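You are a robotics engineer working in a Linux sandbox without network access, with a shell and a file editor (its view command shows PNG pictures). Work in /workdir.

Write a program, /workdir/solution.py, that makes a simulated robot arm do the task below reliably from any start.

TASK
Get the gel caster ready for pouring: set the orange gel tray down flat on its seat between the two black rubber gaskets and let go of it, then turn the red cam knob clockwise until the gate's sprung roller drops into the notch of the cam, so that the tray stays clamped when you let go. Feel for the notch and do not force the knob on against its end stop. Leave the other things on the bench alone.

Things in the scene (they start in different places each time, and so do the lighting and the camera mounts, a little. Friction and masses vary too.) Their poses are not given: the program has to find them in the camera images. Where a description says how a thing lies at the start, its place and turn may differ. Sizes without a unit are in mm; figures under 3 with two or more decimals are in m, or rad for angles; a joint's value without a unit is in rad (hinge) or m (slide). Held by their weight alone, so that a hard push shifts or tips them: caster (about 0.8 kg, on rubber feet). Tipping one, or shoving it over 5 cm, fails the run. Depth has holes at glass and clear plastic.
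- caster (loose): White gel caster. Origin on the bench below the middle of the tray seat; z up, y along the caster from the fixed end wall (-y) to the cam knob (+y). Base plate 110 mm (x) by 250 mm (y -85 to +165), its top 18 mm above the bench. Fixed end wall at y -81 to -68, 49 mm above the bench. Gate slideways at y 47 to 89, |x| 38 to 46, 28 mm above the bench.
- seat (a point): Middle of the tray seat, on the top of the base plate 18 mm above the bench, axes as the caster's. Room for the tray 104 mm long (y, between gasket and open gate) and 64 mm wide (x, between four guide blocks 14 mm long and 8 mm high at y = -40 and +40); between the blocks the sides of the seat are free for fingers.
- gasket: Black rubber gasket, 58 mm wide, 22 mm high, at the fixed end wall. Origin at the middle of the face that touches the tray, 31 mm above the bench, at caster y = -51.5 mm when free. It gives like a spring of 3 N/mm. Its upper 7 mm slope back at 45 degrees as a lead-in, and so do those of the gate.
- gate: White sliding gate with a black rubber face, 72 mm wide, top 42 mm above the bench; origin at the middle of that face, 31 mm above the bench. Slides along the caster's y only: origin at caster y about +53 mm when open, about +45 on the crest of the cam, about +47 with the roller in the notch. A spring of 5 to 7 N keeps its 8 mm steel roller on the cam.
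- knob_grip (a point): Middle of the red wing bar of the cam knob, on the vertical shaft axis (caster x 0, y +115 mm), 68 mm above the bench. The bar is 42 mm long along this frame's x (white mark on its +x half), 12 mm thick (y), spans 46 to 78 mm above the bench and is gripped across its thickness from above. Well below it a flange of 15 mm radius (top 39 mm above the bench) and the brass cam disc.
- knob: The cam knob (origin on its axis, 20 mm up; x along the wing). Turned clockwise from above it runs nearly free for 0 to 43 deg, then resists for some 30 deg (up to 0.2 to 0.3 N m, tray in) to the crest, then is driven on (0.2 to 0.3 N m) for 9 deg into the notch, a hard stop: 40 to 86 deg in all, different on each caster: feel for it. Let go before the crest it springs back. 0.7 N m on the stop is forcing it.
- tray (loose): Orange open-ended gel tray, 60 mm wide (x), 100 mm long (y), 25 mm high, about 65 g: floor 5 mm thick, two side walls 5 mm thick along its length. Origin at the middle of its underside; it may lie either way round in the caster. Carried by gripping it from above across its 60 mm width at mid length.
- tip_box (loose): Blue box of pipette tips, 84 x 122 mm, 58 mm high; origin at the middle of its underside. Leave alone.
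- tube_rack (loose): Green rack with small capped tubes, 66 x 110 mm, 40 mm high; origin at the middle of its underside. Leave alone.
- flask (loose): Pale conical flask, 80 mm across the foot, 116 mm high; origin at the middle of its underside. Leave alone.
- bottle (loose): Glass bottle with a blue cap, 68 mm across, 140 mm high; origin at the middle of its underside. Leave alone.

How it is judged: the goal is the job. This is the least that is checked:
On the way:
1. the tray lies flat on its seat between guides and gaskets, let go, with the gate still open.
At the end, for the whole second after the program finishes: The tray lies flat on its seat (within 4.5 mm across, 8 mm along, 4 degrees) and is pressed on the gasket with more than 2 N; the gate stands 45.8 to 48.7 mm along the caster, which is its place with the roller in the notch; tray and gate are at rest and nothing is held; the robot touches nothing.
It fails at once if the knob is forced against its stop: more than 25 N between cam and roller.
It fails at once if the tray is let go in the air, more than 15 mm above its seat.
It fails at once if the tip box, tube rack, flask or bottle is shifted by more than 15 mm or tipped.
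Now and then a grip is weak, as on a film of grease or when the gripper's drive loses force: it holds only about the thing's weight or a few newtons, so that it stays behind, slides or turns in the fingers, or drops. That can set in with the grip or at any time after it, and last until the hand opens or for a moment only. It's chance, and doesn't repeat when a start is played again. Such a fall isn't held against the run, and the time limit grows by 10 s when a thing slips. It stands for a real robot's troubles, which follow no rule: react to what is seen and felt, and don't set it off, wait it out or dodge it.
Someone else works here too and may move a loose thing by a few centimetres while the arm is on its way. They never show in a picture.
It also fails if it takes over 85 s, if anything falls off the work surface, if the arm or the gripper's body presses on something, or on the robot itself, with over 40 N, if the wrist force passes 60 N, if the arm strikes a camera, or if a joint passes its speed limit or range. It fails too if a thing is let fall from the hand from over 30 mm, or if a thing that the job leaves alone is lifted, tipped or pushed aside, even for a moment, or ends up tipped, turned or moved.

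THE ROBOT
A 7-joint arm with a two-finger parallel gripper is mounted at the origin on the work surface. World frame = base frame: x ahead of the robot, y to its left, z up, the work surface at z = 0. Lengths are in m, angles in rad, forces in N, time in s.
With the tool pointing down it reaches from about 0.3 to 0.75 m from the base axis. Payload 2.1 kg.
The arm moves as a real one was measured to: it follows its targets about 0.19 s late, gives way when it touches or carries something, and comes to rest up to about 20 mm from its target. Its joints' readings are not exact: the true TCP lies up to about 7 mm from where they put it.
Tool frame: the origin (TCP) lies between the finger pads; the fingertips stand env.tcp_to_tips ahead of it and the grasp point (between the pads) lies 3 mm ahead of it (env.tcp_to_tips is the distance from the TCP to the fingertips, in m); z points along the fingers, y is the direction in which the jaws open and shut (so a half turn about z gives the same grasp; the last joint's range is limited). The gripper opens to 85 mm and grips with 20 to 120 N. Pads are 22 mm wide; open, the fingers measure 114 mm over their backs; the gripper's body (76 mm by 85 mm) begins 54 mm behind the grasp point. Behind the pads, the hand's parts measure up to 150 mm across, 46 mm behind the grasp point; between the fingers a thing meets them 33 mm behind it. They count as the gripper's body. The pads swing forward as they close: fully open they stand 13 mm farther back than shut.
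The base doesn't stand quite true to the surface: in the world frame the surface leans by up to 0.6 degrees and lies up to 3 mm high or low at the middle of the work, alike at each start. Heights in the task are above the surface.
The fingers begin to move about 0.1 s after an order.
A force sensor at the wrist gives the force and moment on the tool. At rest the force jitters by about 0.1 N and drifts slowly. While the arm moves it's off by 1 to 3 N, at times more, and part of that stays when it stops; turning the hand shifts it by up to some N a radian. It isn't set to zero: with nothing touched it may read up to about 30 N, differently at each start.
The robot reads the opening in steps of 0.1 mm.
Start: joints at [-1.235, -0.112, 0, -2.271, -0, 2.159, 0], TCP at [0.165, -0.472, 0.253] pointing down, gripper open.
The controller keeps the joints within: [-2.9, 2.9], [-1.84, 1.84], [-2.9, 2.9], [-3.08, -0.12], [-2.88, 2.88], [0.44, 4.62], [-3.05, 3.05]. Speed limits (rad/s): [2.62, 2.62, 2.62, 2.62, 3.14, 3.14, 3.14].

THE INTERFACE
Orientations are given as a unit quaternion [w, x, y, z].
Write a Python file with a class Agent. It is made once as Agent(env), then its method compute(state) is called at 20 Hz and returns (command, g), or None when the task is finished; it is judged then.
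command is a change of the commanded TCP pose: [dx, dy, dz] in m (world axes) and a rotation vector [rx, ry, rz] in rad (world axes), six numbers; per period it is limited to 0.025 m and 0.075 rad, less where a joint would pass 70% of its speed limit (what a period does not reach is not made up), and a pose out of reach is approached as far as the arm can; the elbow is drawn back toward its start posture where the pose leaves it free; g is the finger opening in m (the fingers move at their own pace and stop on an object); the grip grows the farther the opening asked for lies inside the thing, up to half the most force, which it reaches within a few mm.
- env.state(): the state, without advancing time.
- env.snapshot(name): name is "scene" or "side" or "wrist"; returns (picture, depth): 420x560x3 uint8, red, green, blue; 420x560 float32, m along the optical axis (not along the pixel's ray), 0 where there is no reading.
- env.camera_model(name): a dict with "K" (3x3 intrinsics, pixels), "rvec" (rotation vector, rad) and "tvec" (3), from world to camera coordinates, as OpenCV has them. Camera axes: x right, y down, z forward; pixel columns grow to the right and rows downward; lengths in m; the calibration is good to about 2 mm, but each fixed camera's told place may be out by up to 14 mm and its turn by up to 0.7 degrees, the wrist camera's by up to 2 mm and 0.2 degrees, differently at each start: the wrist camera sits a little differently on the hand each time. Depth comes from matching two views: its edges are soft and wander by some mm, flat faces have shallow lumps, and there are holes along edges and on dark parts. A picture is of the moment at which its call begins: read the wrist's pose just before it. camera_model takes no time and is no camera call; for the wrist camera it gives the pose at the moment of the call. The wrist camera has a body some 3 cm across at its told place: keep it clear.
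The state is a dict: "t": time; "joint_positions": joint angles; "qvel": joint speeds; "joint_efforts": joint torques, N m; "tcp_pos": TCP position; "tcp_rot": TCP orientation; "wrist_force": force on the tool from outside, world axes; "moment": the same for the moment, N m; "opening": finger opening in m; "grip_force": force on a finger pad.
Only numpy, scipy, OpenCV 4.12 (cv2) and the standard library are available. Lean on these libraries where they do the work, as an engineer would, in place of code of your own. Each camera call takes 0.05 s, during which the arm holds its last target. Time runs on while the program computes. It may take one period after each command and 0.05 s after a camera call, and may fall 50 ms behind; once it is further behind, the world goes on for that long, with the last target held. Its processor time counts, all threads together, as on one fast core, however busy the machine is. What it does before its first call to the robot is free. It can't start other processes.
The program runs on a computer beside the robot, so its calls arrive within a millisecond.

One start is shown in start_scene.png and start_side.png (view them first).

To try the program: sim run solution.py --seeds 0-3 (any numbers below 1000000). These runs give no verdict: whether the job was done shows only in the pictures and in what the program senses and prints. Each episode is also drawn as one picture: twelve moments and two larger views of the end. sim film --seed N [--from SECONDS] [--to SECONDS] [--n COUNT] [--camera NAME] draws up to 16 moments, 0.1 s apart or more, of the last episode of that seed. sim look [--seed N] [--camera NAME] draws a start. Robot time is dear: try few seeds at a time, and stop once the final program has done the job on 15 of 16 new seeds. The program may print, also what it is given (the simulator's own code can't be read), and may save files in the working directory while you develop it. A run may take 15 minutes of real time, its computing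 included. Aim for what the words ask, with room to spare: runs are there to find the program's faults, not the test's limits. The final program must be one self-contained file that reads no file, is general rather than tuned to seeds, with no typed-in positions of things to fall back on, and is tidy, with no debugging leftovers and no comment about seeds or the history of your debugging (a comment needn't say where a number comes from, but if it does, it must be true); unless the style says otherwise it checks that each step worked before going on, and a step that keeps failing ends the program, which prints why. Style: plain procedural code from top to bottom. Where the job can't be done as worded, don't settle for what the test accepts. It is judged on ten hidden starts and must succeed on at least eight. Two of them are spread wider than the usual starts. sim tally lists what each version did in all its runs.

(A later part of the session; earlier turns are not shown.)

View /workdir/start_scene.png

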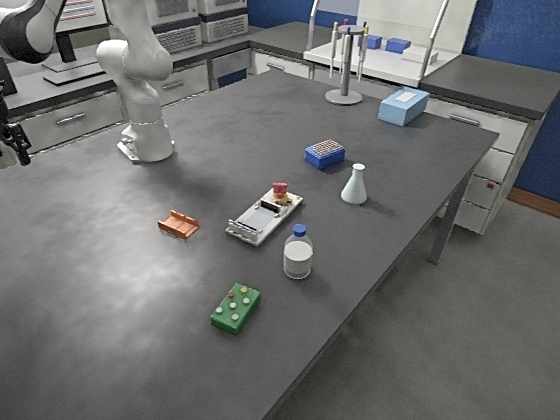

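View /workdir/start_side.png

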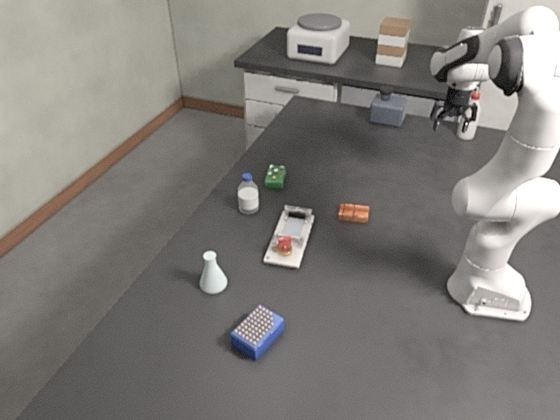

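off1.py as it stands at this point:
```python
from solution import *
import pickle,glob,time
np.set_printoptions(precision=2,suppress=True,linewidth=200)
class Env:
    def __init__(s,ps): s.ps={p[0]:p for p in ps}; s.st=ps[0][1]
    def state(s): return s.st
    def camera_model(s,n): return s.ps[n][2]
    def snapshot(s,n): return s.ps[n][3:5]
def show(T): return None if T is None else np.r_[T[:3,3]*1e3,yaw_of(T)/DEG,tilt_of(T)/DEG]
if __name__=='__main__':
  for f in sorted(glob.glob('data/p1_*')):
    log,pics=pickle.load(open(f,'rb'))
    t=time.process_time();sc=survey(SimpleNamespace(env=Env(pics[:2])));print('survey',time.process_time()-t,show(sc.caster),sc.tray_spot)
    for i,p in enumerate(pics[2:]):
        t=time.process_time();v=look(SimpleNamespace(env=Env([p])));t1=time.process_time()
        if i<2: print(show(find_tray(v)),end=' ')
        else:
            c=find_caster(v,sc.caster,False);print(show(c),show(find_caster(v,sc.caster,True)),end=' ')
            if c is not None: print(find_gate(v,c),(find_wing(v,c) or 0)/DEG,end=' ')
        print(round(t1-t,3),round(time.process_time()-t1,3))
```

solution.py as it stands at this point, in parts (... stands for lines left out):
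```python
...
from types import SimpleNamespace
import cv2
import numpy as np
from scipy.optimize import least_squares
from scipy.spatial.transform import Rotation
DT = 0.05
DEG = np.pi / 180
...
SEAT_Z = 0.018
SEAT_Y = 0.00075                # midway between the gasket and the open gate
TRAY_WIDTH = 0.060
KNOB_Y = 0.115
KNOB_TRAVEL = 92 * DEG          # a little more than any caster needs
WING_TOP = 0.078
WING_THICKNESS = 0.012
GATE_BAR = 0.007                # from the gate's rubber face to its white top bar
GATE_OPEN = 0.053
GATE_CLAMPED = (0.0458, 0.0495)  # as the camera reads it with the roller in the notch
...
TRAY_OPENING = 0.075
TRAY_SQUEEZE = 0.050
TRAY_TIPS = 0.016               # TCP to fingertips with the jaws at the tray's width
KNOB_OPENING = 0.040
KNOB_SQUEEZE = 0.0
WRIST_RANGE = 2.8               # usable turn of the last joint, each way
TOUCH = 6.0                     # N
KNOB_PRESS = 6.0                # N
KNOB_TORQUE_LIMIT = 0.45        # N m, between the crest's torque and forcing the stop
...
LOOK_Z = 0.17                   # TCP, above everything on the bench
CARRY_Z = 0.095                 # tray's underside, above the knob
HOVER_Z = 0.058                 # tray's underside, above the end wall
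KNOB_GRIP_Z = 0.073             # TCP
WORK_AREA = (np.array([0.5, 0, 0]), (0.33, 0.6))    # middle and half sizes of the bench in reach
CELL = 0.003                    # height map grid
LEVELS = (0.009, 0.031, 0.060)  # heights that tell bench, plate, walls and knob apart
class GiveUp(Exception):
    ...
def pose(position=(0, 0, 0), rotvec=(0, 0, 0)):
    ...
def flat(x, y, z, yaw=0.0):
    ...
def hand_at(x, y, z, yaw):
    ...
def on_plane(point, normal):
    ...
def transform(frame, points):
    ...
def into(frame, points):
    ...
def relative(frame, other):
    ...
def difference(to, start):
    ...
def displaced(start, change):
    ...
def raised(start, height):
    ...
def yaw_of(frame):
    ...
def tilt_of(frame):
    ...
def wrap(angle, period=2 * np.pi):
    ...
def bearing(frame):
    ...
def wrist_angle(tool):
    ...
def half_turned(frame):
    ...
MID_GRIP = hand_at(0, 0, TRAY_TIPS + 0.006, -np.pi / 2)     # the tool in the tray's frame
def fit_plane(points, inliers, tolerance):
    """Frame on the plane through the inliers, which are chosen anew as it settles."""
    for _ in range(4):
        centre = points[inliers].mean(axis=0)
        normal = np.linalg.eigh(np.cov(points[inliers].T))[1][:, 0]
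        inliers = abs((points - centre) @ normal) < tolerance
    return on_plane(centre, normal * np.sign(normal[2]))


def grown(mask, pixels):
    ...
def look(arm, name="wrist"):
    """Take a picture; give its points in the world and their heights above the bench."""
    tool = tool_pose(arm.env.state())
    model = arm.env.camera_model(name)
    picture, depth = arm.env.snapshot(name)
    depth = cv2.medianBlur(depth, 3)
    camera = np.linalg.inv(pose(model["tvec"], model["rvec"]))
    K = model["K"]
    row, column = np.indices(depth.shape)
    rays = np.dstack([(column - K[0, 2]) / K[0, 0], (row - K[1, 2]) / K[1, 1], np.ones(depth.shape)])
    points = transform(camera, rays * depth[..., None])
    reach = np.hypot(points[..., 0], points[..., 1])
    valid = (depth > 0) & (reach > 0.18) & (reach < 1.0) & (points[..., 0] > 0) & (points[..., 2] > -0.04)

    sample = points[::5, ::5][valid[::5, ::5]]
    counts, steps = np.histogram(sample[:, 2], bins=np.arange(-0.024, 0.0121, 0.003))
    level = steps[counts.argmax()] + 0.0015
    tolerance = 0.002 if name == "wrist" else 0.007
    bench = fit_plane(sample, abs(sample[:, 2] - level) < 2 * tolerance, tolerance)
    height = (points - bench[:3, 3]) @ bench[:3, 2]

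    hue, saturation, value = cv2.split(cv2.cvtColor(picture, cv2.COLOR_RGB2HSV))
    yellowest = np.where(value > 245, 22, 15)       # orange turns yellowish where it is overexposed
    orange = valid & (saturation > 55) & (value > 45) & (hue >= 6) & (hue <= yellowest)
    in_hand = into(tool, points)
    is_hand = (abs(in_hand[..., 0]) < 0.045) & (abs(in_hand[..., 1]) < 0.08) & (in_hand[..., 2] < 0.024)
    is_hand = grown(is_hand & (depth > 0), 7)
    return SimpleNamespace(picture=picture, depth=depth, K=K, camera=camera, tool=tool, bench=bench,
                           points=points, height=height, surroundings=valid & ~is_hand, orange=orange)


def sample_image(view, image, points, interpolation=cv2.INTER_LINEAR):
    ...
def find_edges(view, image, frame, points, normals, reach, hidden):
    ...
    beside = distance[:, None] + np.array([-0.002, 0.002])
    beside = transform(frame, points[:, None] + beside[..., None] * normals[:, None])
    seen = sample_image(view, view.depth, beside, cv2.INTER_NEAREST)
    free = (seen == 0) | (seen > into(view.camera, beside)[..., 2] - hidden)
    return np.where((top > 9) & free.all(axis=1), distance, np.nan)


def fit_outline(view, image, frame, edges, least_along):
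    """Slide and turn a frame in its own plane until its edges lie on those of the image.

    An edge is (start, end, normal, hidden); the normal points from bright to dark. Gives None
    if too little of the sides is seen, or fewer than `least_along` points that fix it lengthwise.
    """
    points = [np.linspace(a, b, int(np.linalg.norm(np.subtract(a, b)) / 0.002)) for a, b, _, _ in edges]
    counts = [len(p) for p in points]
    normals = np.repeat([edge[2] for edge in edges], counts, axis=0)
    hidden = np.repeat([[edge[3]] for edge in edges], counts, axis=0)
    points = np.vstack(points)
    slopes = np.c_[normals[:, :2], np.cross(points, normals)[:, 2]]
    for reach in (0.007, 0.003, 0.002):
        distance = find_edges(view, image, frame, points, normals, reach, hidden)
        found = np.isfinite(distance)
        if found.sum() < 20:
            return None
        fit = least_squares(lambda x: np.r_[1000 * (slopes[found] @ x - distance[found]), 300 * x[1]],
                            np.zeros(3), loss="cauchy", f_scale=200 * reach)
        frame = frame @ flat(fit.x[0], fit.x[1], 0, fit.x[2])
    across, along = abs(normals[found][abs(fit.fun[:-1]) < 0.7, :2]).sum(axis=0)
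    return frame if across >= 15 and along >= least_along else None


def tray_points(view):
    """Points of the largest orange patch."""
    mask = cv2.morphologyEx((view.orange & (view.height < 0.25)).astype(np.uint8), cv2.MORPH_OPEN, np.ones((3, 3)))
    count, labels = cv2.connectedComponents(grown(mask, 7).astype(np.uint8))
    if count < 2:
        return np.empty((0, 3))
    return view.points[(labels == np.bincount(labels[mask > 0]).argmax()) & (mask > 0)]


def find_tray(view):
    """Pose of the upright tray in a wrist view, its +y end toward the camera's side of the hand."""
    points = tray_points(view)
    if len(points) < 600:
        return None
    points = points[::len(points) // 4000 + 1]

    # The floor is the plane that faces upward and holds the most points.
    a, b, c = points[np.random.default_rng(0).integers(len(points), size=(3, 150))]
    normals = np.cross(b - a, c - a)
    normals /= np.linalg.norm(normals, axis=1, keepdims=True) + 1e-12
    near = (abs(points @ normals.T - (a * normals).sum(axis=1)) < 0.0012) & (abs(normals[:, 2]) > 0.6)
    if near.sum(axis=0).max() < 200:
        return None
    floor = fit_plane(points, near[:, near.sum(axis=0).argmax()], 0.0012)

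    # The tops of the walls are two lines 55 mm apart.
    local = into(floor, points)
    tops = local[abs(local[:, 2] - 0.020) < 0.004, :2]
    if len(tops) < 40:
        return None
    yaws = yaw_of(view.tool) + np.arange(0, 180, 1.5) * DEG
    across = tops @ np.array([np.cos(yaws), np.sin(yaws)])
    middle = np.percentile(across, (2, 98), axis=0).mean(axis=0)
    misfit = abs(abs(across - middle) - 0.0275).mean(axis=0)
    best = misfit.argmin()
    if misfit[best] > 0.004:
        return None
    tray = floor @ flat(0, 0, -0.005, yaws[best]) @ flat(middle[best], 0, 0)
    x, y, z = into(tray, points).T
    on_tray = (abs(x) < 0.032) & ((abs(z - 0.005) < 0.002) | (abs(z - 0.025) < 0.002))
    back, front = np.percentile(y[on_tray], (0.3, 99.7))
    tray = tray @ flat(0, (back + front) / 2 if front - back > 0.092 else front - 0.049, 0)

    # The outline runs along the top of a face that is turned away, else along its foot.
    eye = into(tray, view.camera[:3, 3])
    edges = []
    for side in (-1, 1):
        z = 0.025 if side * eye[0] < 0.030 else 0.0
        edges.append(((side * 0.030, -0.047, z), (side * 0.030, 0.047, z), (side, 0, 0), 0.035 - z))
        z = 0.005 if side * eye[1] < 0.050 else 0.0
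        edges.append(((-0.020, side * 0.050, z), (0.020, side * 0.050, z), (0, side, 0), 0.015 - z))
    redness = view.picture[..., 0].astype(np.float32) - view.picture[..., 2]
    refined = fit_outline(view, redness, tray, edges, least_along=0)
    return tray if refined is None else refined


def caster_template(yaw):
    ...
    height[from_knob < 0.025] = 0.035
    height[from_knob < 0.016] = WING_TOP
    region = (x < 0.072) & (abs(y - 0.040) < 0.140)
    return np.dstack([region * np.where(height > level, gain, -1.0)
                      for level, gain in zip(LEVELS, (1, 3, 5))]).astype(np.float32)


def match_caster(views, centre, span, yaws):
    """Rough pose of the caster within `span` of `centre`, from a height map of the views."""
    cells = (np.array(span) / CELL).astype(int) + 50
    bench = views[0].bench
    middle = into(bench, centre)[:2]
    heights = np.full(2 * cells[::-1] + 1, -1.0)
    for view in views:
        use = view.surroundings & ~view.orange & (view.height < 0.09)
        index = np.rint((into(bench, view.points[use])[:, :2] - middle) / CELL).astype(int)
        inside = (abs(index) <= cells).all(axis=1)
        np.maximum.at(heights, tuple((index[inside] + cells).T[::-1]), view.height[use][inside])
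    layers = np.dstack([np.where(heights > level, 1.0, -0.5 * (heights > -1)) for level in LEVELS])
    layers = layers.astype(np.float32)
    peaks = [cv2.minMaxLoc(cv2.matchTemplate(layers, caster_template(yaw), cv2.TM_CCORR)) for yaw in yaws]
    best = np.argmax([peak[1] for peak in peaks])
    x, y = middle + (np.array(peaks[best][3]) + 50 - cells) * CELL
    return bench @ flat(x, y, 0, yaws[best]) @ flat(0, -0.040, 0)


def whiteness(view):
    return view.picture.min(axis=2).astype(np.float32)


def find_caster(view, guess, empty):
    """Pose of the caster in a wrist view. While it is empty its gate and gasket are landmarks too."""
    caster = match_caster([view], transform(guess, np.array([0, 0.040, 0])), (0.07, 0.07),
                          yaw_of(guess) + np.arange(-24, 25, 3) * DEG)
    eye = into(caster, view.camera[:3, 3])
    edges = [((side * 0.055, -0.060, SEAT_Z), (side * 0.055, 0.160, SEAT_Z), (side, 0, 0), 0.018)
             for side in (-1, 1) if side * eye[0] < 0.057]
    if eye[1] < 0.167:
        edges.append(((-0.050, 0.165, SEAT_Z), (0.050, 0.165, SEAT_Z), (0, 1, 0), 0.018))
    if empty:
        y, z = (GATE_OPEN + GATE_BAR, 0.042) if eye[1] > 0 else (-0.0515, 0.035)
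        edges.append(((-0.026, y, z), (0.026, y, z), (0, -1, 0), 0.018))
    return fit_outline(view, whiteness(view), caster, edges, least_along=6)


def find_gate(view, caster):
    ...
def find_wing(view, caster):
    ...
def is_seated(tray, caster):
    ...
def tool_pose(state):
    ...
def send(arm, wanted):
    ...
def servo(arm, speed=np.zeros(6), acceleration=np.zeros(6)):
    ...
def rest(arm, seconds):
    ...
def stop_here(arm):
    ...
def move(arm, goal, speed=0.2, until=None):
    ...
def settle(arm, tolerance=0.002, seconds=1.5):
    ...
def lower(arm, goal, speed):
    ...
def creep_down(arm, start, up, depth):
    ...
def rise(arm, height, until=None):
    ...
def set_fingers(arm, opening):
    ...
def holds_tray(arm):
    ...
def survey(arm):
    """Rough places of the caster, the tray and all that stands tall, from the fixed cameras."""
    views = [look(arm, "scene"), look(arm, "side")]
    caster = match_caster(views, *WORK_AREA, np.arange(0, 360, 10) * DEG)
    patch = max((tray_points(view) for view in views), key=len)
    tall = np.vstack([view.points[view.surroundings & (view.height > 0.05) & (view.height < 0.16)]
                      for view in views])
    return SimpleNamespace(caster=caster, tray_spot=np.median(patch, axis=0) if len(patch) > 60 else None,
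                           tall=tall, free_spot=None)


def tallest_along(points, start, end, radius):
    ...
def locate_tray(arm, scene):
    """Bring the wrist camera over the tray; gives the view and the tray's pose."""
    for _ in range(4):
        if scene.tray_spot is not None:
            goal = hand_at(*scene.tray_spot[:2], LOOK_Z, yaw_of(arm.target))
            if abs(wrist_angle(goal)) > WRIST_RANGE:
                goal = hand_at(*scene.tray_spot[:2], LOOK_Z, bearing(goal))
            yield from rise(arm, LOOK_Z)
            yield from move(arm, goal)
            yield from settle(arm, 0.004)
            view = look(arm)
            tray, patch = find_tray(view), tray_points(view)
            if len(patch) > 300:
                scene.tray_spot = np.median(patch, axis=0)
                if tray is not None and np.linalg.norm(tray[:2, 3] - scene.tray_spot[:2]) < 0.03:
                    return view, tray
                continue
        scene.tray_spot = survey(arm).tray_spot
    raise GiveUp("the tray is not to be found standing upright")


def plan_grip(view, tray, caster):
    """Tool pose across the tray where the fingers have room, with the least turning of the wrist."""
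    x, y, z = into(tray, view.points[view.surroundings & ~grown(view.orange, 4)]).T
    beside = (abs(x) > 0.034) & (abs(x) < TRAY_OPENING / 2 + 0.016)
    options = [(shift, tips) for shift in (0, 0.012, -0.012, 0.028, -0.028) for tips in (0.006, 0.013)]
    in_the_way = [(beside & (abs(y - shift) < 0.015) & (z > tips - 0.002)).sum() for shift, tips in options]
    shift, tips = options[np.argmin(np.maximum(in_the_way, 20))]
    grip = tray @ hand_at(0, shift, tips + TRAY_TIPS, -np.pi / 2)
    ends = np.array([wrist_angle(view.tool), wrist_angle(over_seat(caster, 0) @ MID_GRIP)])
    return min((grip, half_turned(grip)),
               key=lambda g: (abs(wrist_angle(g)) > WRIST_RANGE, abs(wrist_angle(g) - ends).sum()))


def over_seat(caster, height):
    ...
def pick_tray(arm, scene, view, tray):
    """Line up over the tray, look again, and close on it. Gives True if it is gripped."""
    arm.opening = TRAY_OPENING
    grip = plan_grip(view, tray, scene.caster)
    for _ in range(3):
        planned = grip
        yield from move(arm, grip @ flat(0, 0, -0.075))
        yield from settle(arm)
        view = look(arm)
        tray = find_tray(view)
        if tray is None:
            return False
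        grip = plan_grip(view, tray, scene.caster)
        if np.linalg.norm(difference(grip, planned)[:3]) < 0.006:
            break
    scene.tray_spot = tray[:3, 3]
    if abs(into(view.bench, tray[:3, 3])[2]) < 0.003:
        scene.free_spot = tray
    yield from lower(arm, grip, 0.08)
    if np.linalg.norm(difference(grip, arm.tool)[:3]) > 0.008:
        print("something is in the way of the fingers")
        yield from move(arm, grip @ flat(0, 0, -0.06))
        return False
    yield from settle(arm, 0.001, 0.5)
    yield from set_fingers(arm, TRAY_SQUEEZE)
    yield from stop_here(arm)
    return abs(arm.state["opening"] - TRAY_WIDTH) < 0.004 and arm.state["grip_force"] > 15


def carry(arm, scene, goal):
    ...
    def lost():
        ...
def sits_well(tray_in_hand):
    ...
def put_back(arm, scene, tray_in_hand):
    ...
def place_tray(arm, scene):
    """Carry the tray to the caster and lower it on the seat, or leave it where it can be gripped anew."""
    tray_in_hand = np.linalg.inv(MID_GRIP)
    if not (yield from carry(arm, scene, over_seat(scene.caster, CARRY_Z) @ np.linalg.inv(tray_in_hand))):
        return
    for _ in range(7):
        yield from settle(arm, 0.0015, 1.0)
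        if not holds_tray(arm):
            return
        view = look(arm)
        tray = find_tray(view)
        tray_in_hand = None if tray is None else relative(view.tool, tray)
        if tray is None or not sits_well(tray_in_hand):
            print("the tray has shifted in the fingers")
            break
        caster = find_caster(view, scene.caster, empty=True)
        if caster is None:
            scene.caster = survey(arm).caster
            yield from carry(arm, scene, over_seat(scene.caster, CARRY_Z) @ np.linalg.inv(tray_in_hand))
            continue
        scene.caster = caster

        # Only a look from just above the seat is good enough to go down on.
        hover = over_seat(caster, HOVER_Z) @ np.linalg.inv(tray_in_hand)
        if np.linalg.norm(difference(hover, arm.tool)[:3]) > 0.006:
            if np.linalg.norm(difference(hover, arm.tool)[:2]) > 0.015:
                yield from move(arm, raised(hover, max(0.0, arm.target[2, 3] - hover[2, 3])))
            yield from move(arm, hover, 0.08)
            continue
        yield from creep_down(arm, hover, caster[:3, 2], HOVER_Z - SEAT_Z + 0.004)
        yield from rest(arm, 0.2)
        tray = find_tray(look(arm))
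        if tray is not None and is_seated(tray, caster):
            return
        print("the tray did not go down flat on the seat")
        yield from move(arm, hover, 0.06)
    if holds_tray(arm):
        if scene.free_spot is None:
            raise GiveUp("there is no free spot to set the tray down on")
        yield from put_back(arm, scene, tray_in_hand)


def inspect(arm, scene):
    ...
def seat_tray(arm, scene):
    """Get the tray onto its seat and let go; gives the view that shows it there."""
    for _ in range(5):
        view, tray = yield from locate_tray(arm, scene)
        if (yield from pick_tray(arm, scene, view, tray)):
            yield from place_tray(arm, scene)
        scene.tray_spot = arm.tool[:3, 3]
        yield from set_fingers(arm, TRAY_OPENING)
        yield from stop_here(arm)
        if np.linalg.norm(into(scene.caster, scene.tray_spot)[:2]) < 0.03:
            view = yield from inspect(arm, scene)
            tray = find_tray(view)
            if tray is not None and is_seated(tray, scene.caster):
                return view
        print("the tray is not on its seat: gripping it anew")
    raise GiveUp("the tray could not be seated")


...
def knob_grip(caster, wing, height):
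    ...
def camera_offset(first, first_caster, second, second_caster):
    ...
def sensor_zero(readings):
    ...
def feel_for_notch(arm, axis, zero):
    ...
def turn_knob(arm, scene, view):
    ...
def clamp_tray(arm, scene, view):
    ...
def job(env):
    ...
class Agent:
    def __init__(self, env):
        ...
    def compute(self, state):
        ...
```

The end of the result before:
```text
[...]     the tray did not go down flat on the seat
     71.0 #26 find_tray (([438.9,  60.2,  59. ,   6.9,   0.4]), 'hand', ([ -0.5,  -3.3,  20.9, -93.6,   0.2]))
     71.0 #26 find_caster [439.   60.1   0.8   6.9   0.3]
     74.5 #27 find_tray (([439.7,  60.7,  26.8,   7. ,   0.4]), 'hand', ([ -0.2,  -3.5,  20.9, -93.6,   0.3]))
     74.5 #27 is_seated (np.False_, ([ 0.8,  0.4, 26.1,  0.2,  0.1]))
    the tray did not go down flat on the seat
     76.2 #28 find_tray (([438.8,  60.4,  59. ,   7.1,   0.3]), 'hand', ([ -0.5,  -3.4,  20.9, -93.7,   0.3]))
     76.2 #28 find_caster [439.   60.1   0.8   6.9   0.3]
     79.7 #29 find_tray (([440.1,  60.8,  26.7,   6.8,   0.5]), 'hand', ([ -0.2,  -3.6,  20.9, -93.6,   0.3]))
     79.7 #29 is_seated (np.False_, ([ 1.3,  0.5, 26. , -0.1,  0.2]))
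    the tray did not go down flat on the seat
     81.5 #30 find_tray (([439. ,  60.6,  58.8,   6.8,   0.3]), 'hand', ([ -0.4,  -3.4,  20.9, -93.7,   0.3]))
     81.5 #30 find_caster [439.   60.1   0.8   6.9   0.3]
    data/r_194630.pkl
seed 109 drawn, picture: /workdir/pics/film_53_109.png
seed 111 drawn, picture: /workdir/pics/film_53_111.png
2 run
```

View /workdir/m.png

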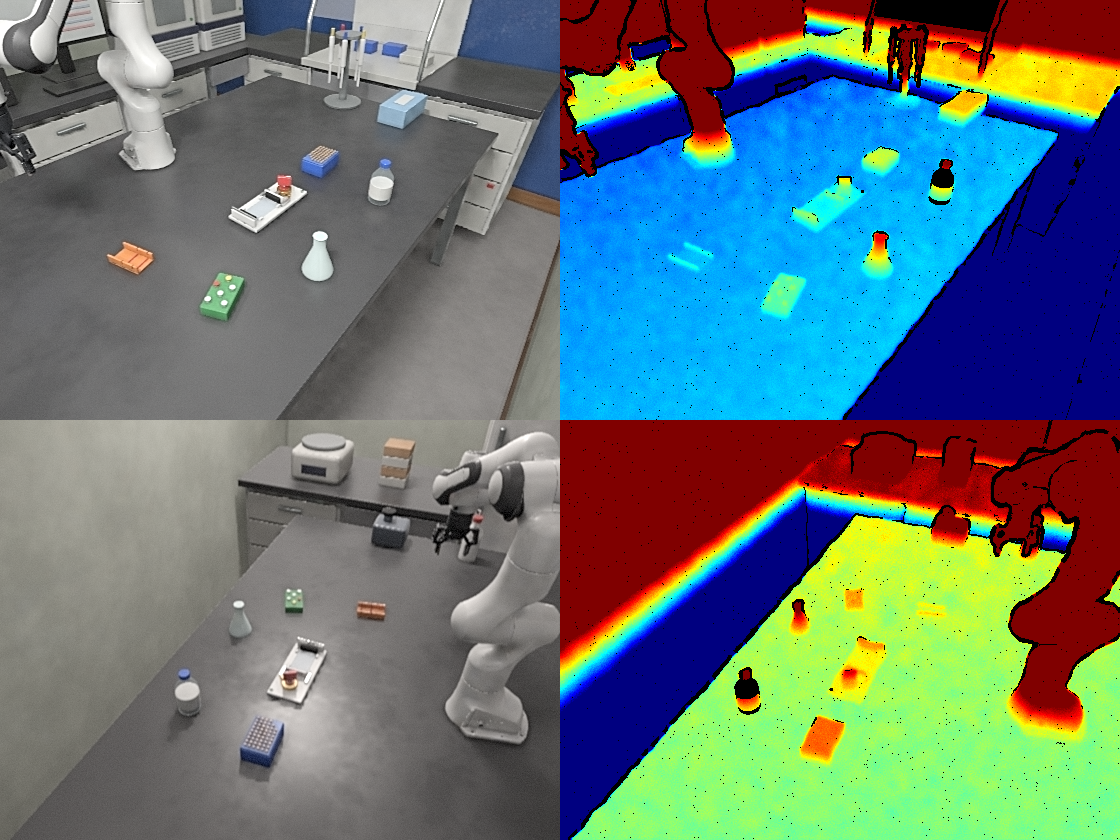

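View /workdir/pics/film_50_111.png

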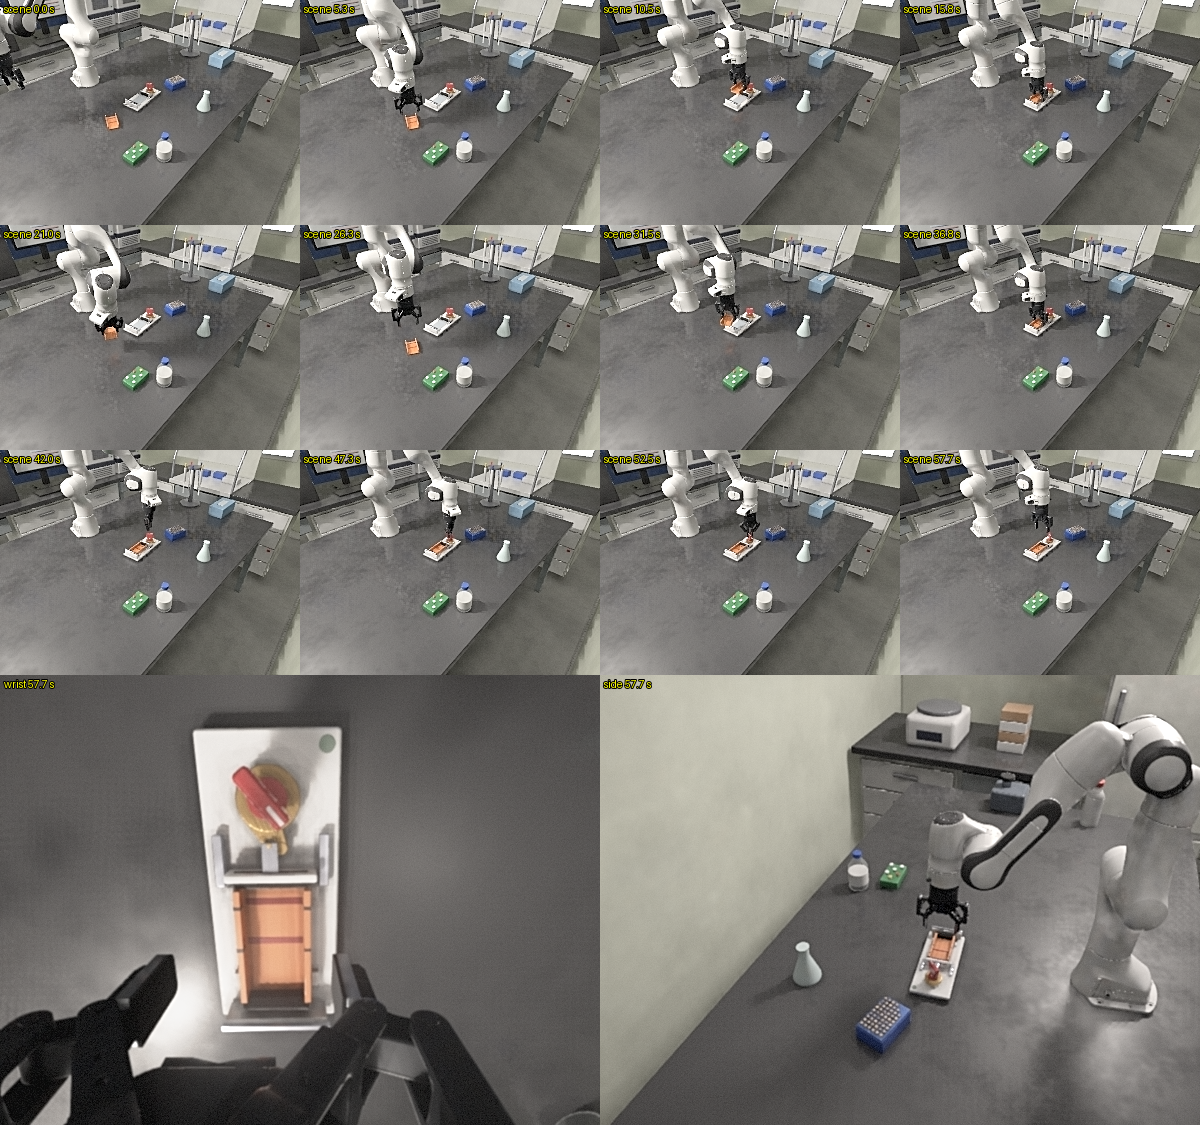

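```bash
cd /workdir; cat > ov.py <<'E'
from off1 import *
import sys,solution
W=[];fo=solution.fit_outline
def spy(v,im,T,*a,**k):
    print('rough',show(relative(v.tool,T)));return fo(v,im,T,*a,**k)
solution.fit_outline=spy
for a in sys.argv[1:]:
    f,i=a.split(':');p=pickle.load(open('data/r_%s.pkl'%f,'rb'))[1][int(i)];im=p[3];r=np.clip((im[...,0].astype(float)-im[...,2])*2,0,255).astype('uint8')
    v=look(SimpleNamespace(env=Env([p])));T=find_tray(v);print('fine ',show(relative(v.tool,T)))
    c=(slice(150,390),slice(120,340))
    I=cv2.resize(np.hstack([im[c][...,::-1],np.dstack([r]*3)[c]]),None,fx=3.5,fy=3.5,interpolation=cv2.INTER_CUBIC)
    P=into(v.camera,transform(T,np.array([[-.03,-.05,.025],[.03,-.05,.025],[.03,.05,.025],[-.03,.05,.025]])))@v.K.T;P=(P[:,:2]/P[:,2:]+.5-[120,150])*3.5
    for o in(0,770):cv2.polylines(I,[(P+[o,0]).astype('int32')],True,(0,255,0),1)
    W.append(I)
cv2.imwrite('m.png',np.vstack(W))
E
python3 ov.py 194630:5 193949:6; python3 - <<'E'
from off1 import *
p=pickle.load(open('data/r_193949.pkl','rb'))[1]
for i in(3,4):
    v=look(SimpleNamespace(env=Env([p[i]])));T=find_tray(v);x,y,z=into(T,v.points[v.surroundings&~grown(v.orange,4)]).T
    k=(abs(x)>.034)&(abs(x)<.0535)&(abs(y)<.015)&(z>.004);print(k.sum(),np.c_[x,y,z][k][::5]*1e3)
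E
```

View /workdir/m.png

```text
rough [ -3.53  -5.72  21.04 -97.5    0.25]
fine  [ -0.74  -3.35  21.05 -94.02   0.25]
rough [ -2.25  -3.5   29.42 -91.5    0.16]
fine  [ -1.43  -2.46  29.42 -89.82   0.16]
26 [[-34.49   9.82   8.72]
 [-36.97   3.64   4.12]
 [-34.82  -1.14   8.52]
 [-35.95  -6.17   5.82]
 [-34.38  -8.51  10.05]
 [-35.93 -14.34   5.86]]
32 [[-35.47  14.77   6.03]
 [-35.01  10.09   6.29]
 [-34.58   7.     9.14]
 [-34.65   3.31  10.03]
 [-34.68  -3.56   8.93]
 [-35.11  -7.85   8.46]
 [-36.5  -13.65   4.44]]
```

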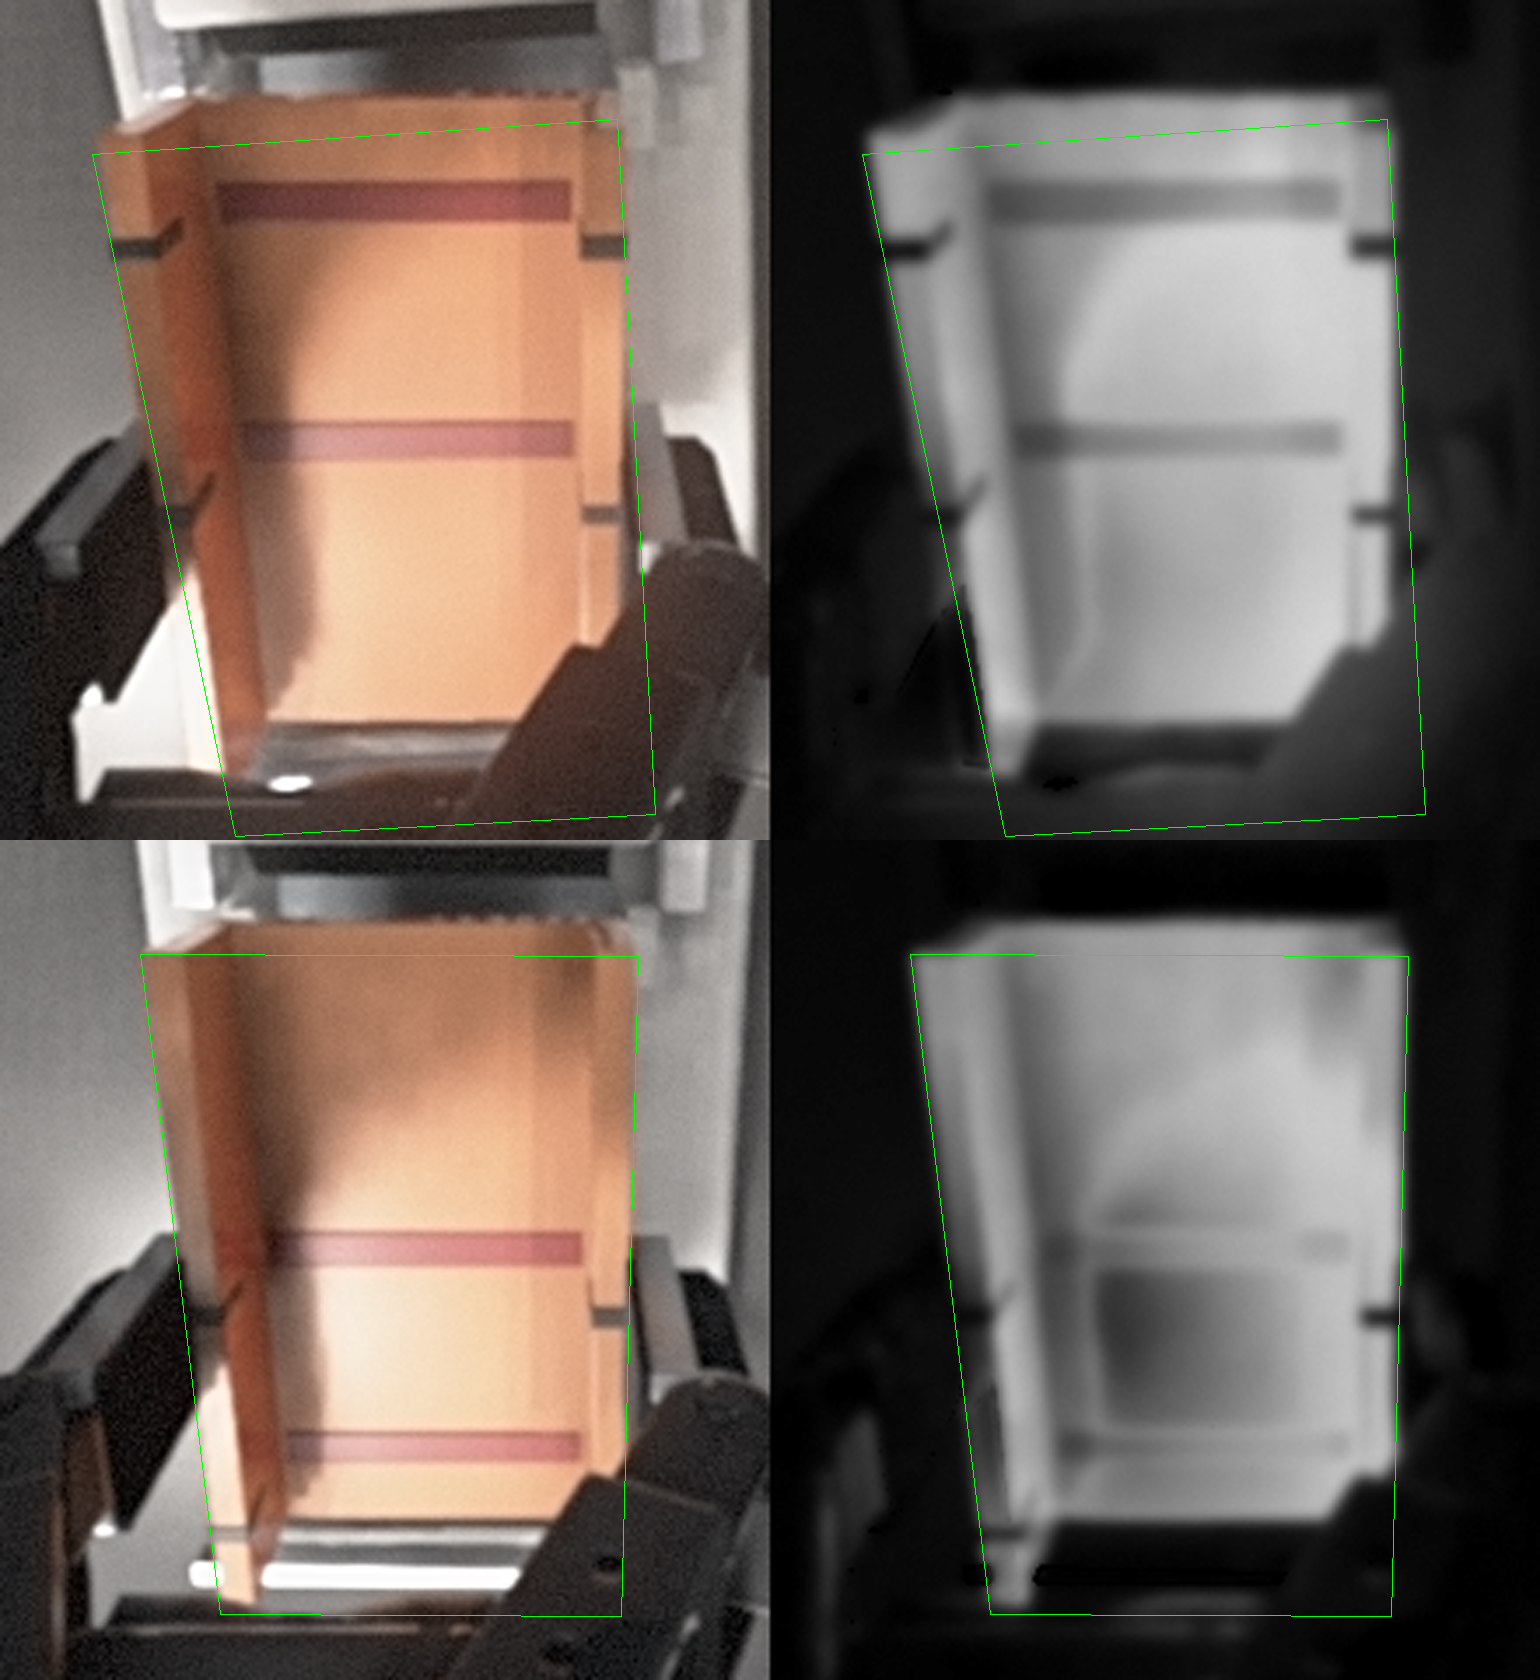

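```bash
cd /workdir; cp solution.py sol_old.py; cat > e7.py <<'E'
exec(open('ed.py').read())
rep("(points[..., 2] > -0.04)","(points[..., 2] > -0.08)")
between("    sample = points[::5","    hue, saturation",'''    # A fixed camera may put the bench some cm high or low; its points are levelled afterwards.
    span, tolerance = (0.012, 0.002) if name == "wrist" else (0.06, 0.007)
    sample = points[::5, ::5][valid[::5, ::5]]
    counts, steps = np.histogram(sample[:, 2], bins=np.arange(-span, span + 0.001, 0.003))
    level = steps[counts.argmax()] + 0.0015
    bench = fit_plane(sample, abs(sample[:, 2] - level) < 2 * tolerance, tolerance)
    height = (points - bench[:3, 3]) @ bench[:3, 2]
    if name != "wrist":
        points[..., 2], bench = height, np.eye(4)

''')
rep("""points=points, height=height, surroundings""","""points=points, height=height, valid=valid, surroundings""")
rep("""    for _ in range(4):
        centre = points[inliers].mean(axis=0)""","""    for _ in range(5):
        centre = points[inliers].mean(axis=0)""")
rep("def fit_outline(view, image, frame, edges, least_along):","def fit_outline(view, image, frame, edges, least_along, may_turn=True):")
rep("np.cross(points, normals)[:, 2]]","np.cross(points, normals)[:, 2] * may_turn]")
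rep("flat(fit.x[0], fit.x[1], 0, fit.x[2])","flat(fit.x[0], fit.x[1], 0, fit.x[2] * may_turn)")
between("def tray_points","    # The floor is the plane",'''def tray_patch(view):
    """Mask of the largest orange patch."""
    mask = cv2.morphologyEx((view.orange & (view.height < 0.25)).astype(np.uint8), cv2.MORPH_OPEN, np.ones((3, 3)))
    labels = cv2.connectedComponents(grown(mask, 7).astype(np.uint8))[1]
    return (labels == np.bincount(labels[mask > 0], minlength=1).argmax()) & (mask > 0)


def find_walls(tops, yaws):
    """Yaw and middle of the two lines, 55 mm apart, that hold the most of these points, or None."""
    best, most = None, 0.0
    for yaw in yaws:
        counts, steps = np.histogram(tops @ (np.cos(yaw), np.sin(yaw)), bins=200, range=(-0.1, 0.1))
        counts = np.convolve(counts, (1, 2, 3, 3, 3, 2, 1), "same") / 3
        both = np.sqrt(counts[:-55] * counts[55:])
        if both.max() > most:
            best, most = (yaw, steps[both.argmax()] + 0.028), both.max()
    return best if most > 60 else None


def find_tray(view, held=False):
    """Pose of the upright tray in a wrist view, its +y end toward the camera's side of the hand.

    A held tray is square to the finger pads, so its yaw is known.
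    """
    patch = tray_patch(view)
    points = view.points[patch]
    if len(points) < 600:
        return None
    points = points[::len(points) // 4000 + 1]

''')
between("    # The tops of the walls","    x, y, z = into(tray, points).T",'''    # Glare can turn the tops of the walls white, so they are told by their height alone.
    local = into(floor, view.points[grown(patch, 15) & view.valid])
    walls = find_walls(local[abs(local[:, 2] - 0.020) < 0.002, :2],
                       yaw_of(view.tool) + DEG * (np.array([90]) if held else np.arange(180)))
    if walls is None:
        return None
    tray = floor @ flat(0, 0, -0.005, walls[0]) @ flat(walls[1], 0, 0)
''')
rep("""    back, front = np.percentile(y[on_tray]""","""    if on_tray.mean() < 0.4:
        return None
    back, front = np.percentile(y[on_tray]""")
rep("edges, least_along=0)","edges, least_along=0, may_turn=not held)")
between("def match_caster","def whiteness",'''def match_caster(view, centre, span, yaws):
    """Score and rough pose of the caster within `span` of `centre`, from a height map of the view."""
    cells = (np.array(span) / CELL).astype(int) + 50
    middle = into(view.bench, centre)[:2]
    use = view.surroundings & ~view.orange & (view.height < 0.09)
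    index = np.rint((into(view.bench, view.points[use])[:, :2] - middle) / CELL).astype(int)
    inside = (abs(index) <= cells).all(axis=1)
    heights = np.full(2 * cells[::-1] + 1, -1.0)
    np.maximum.at(heights, tuple((index[inside] + cells).T[::-1]), view.height[use][inside])
    layers = np.dstack([np.where(heights > level, 1.0, -0.5 * (heights > -1)) for level in LEVELS])
    layers = layers.astype(np.float32)
    peaks = [cv2.minMaxLoc(cv2.matchTemplate(layers, caster_template(yaw), cv2.TM_CCORR)) for yaw in yaws]
    best = np.argmax([peak[1] for peak in peaks])
    x, y = middle + (np.array(peaks[best][3]) + 50 - cells) * CELL
    return peaks[best][1], view.bench @ flat(x, y, 0, yaws[best]) @ flat(0, -0.040, 0)


''')
rep("""    caster = match_caster([view], transform(guess, np.array([0, 0.040, 0])), (0.07, 0.07),
                          yaw_of(guess)""","""    _, caster = match_caster(view, transform(guess, np.array([0, 0.040, 0])), (0.08, 0.08),
                             yaw_of(guess)""")
rep("""    caster = match_caster(views, *WORK_AREA, np.arange(0, 360, 10) * DEG)
    patch = max((tray_points(view) for view in views), key=len)
""","""    matches = [match_caster(view, *WORK_AREA, np.arange(0, 360, 10) * DEG) for view in views]
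    _, caster = max(matches, key=lambda match: match[0])
    patch = max((view.points[tray_patch(view)] for view in views), key=len)
""")
rep("find_tray(view), tray_points(view)","find_tray(view), view.points[tray_patch(view)]")
rep("(abs(x) > 0.034) & (abs(x) < TRAY_OPENING / 2 + 0.016)","(abs(x) > TRAY_OPENING / 2) & (abs(x) < TRAY_OPENING / 2 + 0.016)")
rep("np.maximum(in_the_way, 20)","np.maximum(in_the_way, 25)")
rep("""    for _ in range(7):
        yield from settle(arm, 0.0015, 1.0)""","""    nudges = [0.0, -0.0013, 0.0013]     # across the seat, for when the tray lands on a guide block
    for _ in range(7):
        yield from settle(arm, 0.0015, 1.0)""")
rep("""        tray = find_tray(view)
        tray_in_hand = None""","""        tray = find_tray(view, held=True) if arm.state["opening"] < TRAY_WIDTH + 0.001 else None
        tray_in_hand = None""")
between("        yield from creep_down(arm, hover","    if holds_tray(arm):",'''        start = pose(nudges.pop(0) * caster[:3, 0]) @ hover
        yield from creep_down(arm, start, caster[:3, 2], HOVER_Z - SEAT_Z + 0.004)
        yield from rest(arm, 0.2)
        tray = find_tray(look(arm), held=True)
        if not holds_tray(arm) or (tray is not None and is_seated(tray, caster)):
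            return
        print("the tray did not go down flat on the seat")
        yield from move(arm, hover, 0.06)
        if not nudges:
            break
''')
save()
E
python3 e7.py; cat > off8.py <<'E'
from off1 import *
import sol_old,solution,time
files=sorted(glob.glob('data/r_1[789]*'));D=[]
for f in files:
    pics=pickle.load(open(f,'rb'))[1];row=[];cs=None
    a=SimpleNamespace(env=Env(pics[:2]));sc=survey(a)
    vs=[look(a,n) for n in('scene','side')];ms=[match_caster(v,*WORK_AREA,np.arange(0,360,10)*DEG) for v in vs]
    for i,p in enumerate(pics):
        if p[0]!='wrist':continue
        held=abs(p[1]['opening']-.0587)<.002
        a=SimpleNamespace(env=Env([p]));v=look(a);T=find_tray(v,held);O=sol_old.find_tray(sol_old.look(a))
        if held and cs is None: cs=find_caster(v,sc.caster,True)
        if T is None or O is None: print('  ',i,'None',T is None,O is None);continue
        if held and len(row)<4: row.append(show(relative(v.tool,T))[1])
        d=show(relative(O,T))
        if (abs(d[0])>.7 or abs(d[1])>2 or abs(wrap(d[3],180))>.9) and i<12: print('  ',i,held,d,p[1]['opening'])
    print(f[7:13],np.array(row),[(int(m[0]),show(relative(cs,m[1]))[[0,1,3]].round().tolist()) for m in ms])
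d=pickle.load(open('data/s110.pkl','rb'));sc=survey(SimpleNamespace(env=Env([(n,d['st'])+d[n] for n in('scene','side')])));print(show(sc.caster),sc.tray_spot)
E
python3 off8.py
```

```text
   6 True [-0.27  0.08  0.   -1.32  0.  ] 0.0582
   7 False [-1.17  0.08  0.   -0.1   0.  ] 0.07596
175609 [-0.33 -1.22 -1.29 -1.48] [(4529, [-4.0, 6.0, -1.0]), (4495, [-9.0, 11.0, -1.0])]
175944 [0.81 0.4  0.37 0.48] [(3916, [-77.0, -489.0, -28.0]), (5082, [-2.0, 3.0, 2.0])]
177951 [-0.79 -0.76 -0.91] [(3671, [338.0, -423.0, 26.0]), (5236, [-5.0, 0.0, -4.0])]
177962 [0.54 0.51 0.32] [(3916, [-78.0, -489.0, -29.0]), (5082, [-2.0, 3.0, 1.0])]
178032 [-0.85 -0.88 -1.03 -0.86] [(3761, [247.0, -383.0, -14.0]), (4860, [-1.0, -0.0, -4.0])]
178667 [-1.18 -1.15 -1.24 -1.24] [(4181, [-13.0, 14.0, -3.0]), (4180, [13.0, 22.0, -3.0])]
   2 False [-1.21  0.05 -0.    0.08  0.  ] 0.075
   6 True [-0.06 -4.92  0.   -0.18  0.  ] 0.0588
180155 [-1.25 -1.3  -1.5 ] [(3942, [-3.0, -3.0, -2.0]), (4694, [-1.0, 6.0, -2.0])]
180164 [-0.8  -0.81 -0.92] [(3761, [247.0, -383.0, -14.0]), (4860, [-1.0, -0.0, -4.0])]
180176 [-1.15 -1.09 -1.32] [(4181, [-13.0, 14.0, -3.0]), (4180, [13.0, 22.0, -3.0])]
   2 False [ 0.79  2.42 -0.    0.91  0.01] 0.075
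180189 [-1.12 -1.17 -1.34] [(3635, [-4.0, 9.0, -5.0]), (4653, [-4.0, 12.0, -5.0])]
180735 [-0.36 -0.32 -0.43] [(4101, [348.0, -452.0, 20.0]), (5385, [4.0, 13.0, 0.0])]
180875 [ 0.1   0.11 -0.05] [(3708, [77.0, -551.0, -22.0]), (5526, [-14.0, -8.0, -2.0])]
   6 True [-0.05 -4.33 -0.   -0.13  0.  ] 0.0588
182752 [-1.24 -1.29 -1.48] [(3942, [-3.0, -3.0, -2.0]), (4694, [-1.0, 6.0, -2.0])]
182813 [-1.57 -1.59 -1.73] [(3790, [-10.0, 11.0, -2.0]), (5040, [4.0, 17.0, -2.0])]
182821 [0.59 0.58 0.42] [(3781, [188.0, -380.0, 24.0]), (4510, [-5.0, 23.0, 4.0])]
182824 [-1.39 -1.36 -1.47] [(4455, [-9.0, -6.0, -1.0]), (4434, [9.0, 13.0, -1.0])]
   9 False [ 0.02 -3.42 -0.    0.11  0.  ] 0.075
183365 [-0.73 -0.74 -0.9 ] [(3774, [463.0, -426.0, 52.0]), (5325, [4.0, 14.0, 2.0])]
   6 True [-0.06 -5.46 -0.   -0.27  0.  ] 0.05868
183406 [-1.21 -1.19 -1.34] [(3721, [-93.0, -518.0, -25.0]), (4974, [5.0, 5.0, -5.0])]
183411 [-1.66 -1.67 -1.83] [(4407, [-8.0, 9.0, -1.0]), (4369, [-14.0, 8.0, -1.0])]
183441 [0.93 0.96 0.8 ] [(4082, [304.0, -290.0, 8.0]), (4555, [-10.0, 8.0, -2.0])]
184443 [-0.66 -0.67 -0.78] [(3742, [298.0, -484.0, -4.0]), (5499, [10.0, -5.0, -4.0])]
   2 False [-1.14  0.03 -0.    0.02  0.  ] 0.075
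   3 False [-1.   -0.04  0.    0.2   0.  ] 0.075
185172 [-0.4  -0.45 -0.59] [(3897, [273.0, -442.0, 15.0]), (4775, [-5.0, -2.0, -5.0])]
185980 [-0.84 -0.85 -1.05] [(4067, [7.0, 18.0, -4.0]), (4330, [-10.0, 22.0, -4.0])]
186745 [0.24 0.25 0.04] [(3915, [276.0, -445.0, -3.0]), (5130, [11.0, 13.0, -3.0])]
187624 [-0.81 -0.84 -0.95] [(4070, [1.0, -2.0, -4.0]), (4274, [-17.0, -7.0, -4.0])]
187651 [-0.93 -0.98 -1.15] [(3706, [5.0, 6.0, -1.0]), (4862, [14.0, 0.0, -1.0])]
188439 [-1.09 -1.05 -1.2 ] [(4124, [-12.0, 10.0, -5.0]), (4249, [-4.0, 3.0, -5.0])]
   2 False [ 0.73  1.43 -0.   -0.31  0.  ] 0.075
188452 [-0.77 -0.79 -0.93] [(3840, [-7.0, 16.0, 3.0]), (4574, [-5.0, 7.0, 3.0])]
193949 [-2.4  -2.52 -2.74] [(3911, [287.0, -383.0, -3.0]), (4870, [-15.0, 11.0, -3.0])]
   4 True [-2.08 -0.16 -0.   -3.64  0.  ] 0.0588
   5 True [-2.29  0.24  0.   -4.02  0.  ] 0.0588
   6 True [-2.35 -0.37  0.   -3.99  0.  ] 0.0588
   7 True [-2.34  0.08  0.   -4.08  0.  ] 0.0588
   8 True [-2.33 -0.31 -0.   -3.96  0.  ] 0.0588
   9 True [-2.3   0.06  0.   -4.04  0.  ] 0.0588
   10 True [-2.34 -0.29  0.   -3.97  0.  ] 0.0588
   11 True [-2.3   0.09 -0.   -4.07  0.  ] 0.0588
194630 [-1.02 -1.05 -1.17 -1.02] [(3527, [226.0, -425.0, 3.0]), (5148, [17.0, -4.0, 3.0])]
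[530. -10.   0.   0.   0.] [ 0.39 -0.36  0.01]
```

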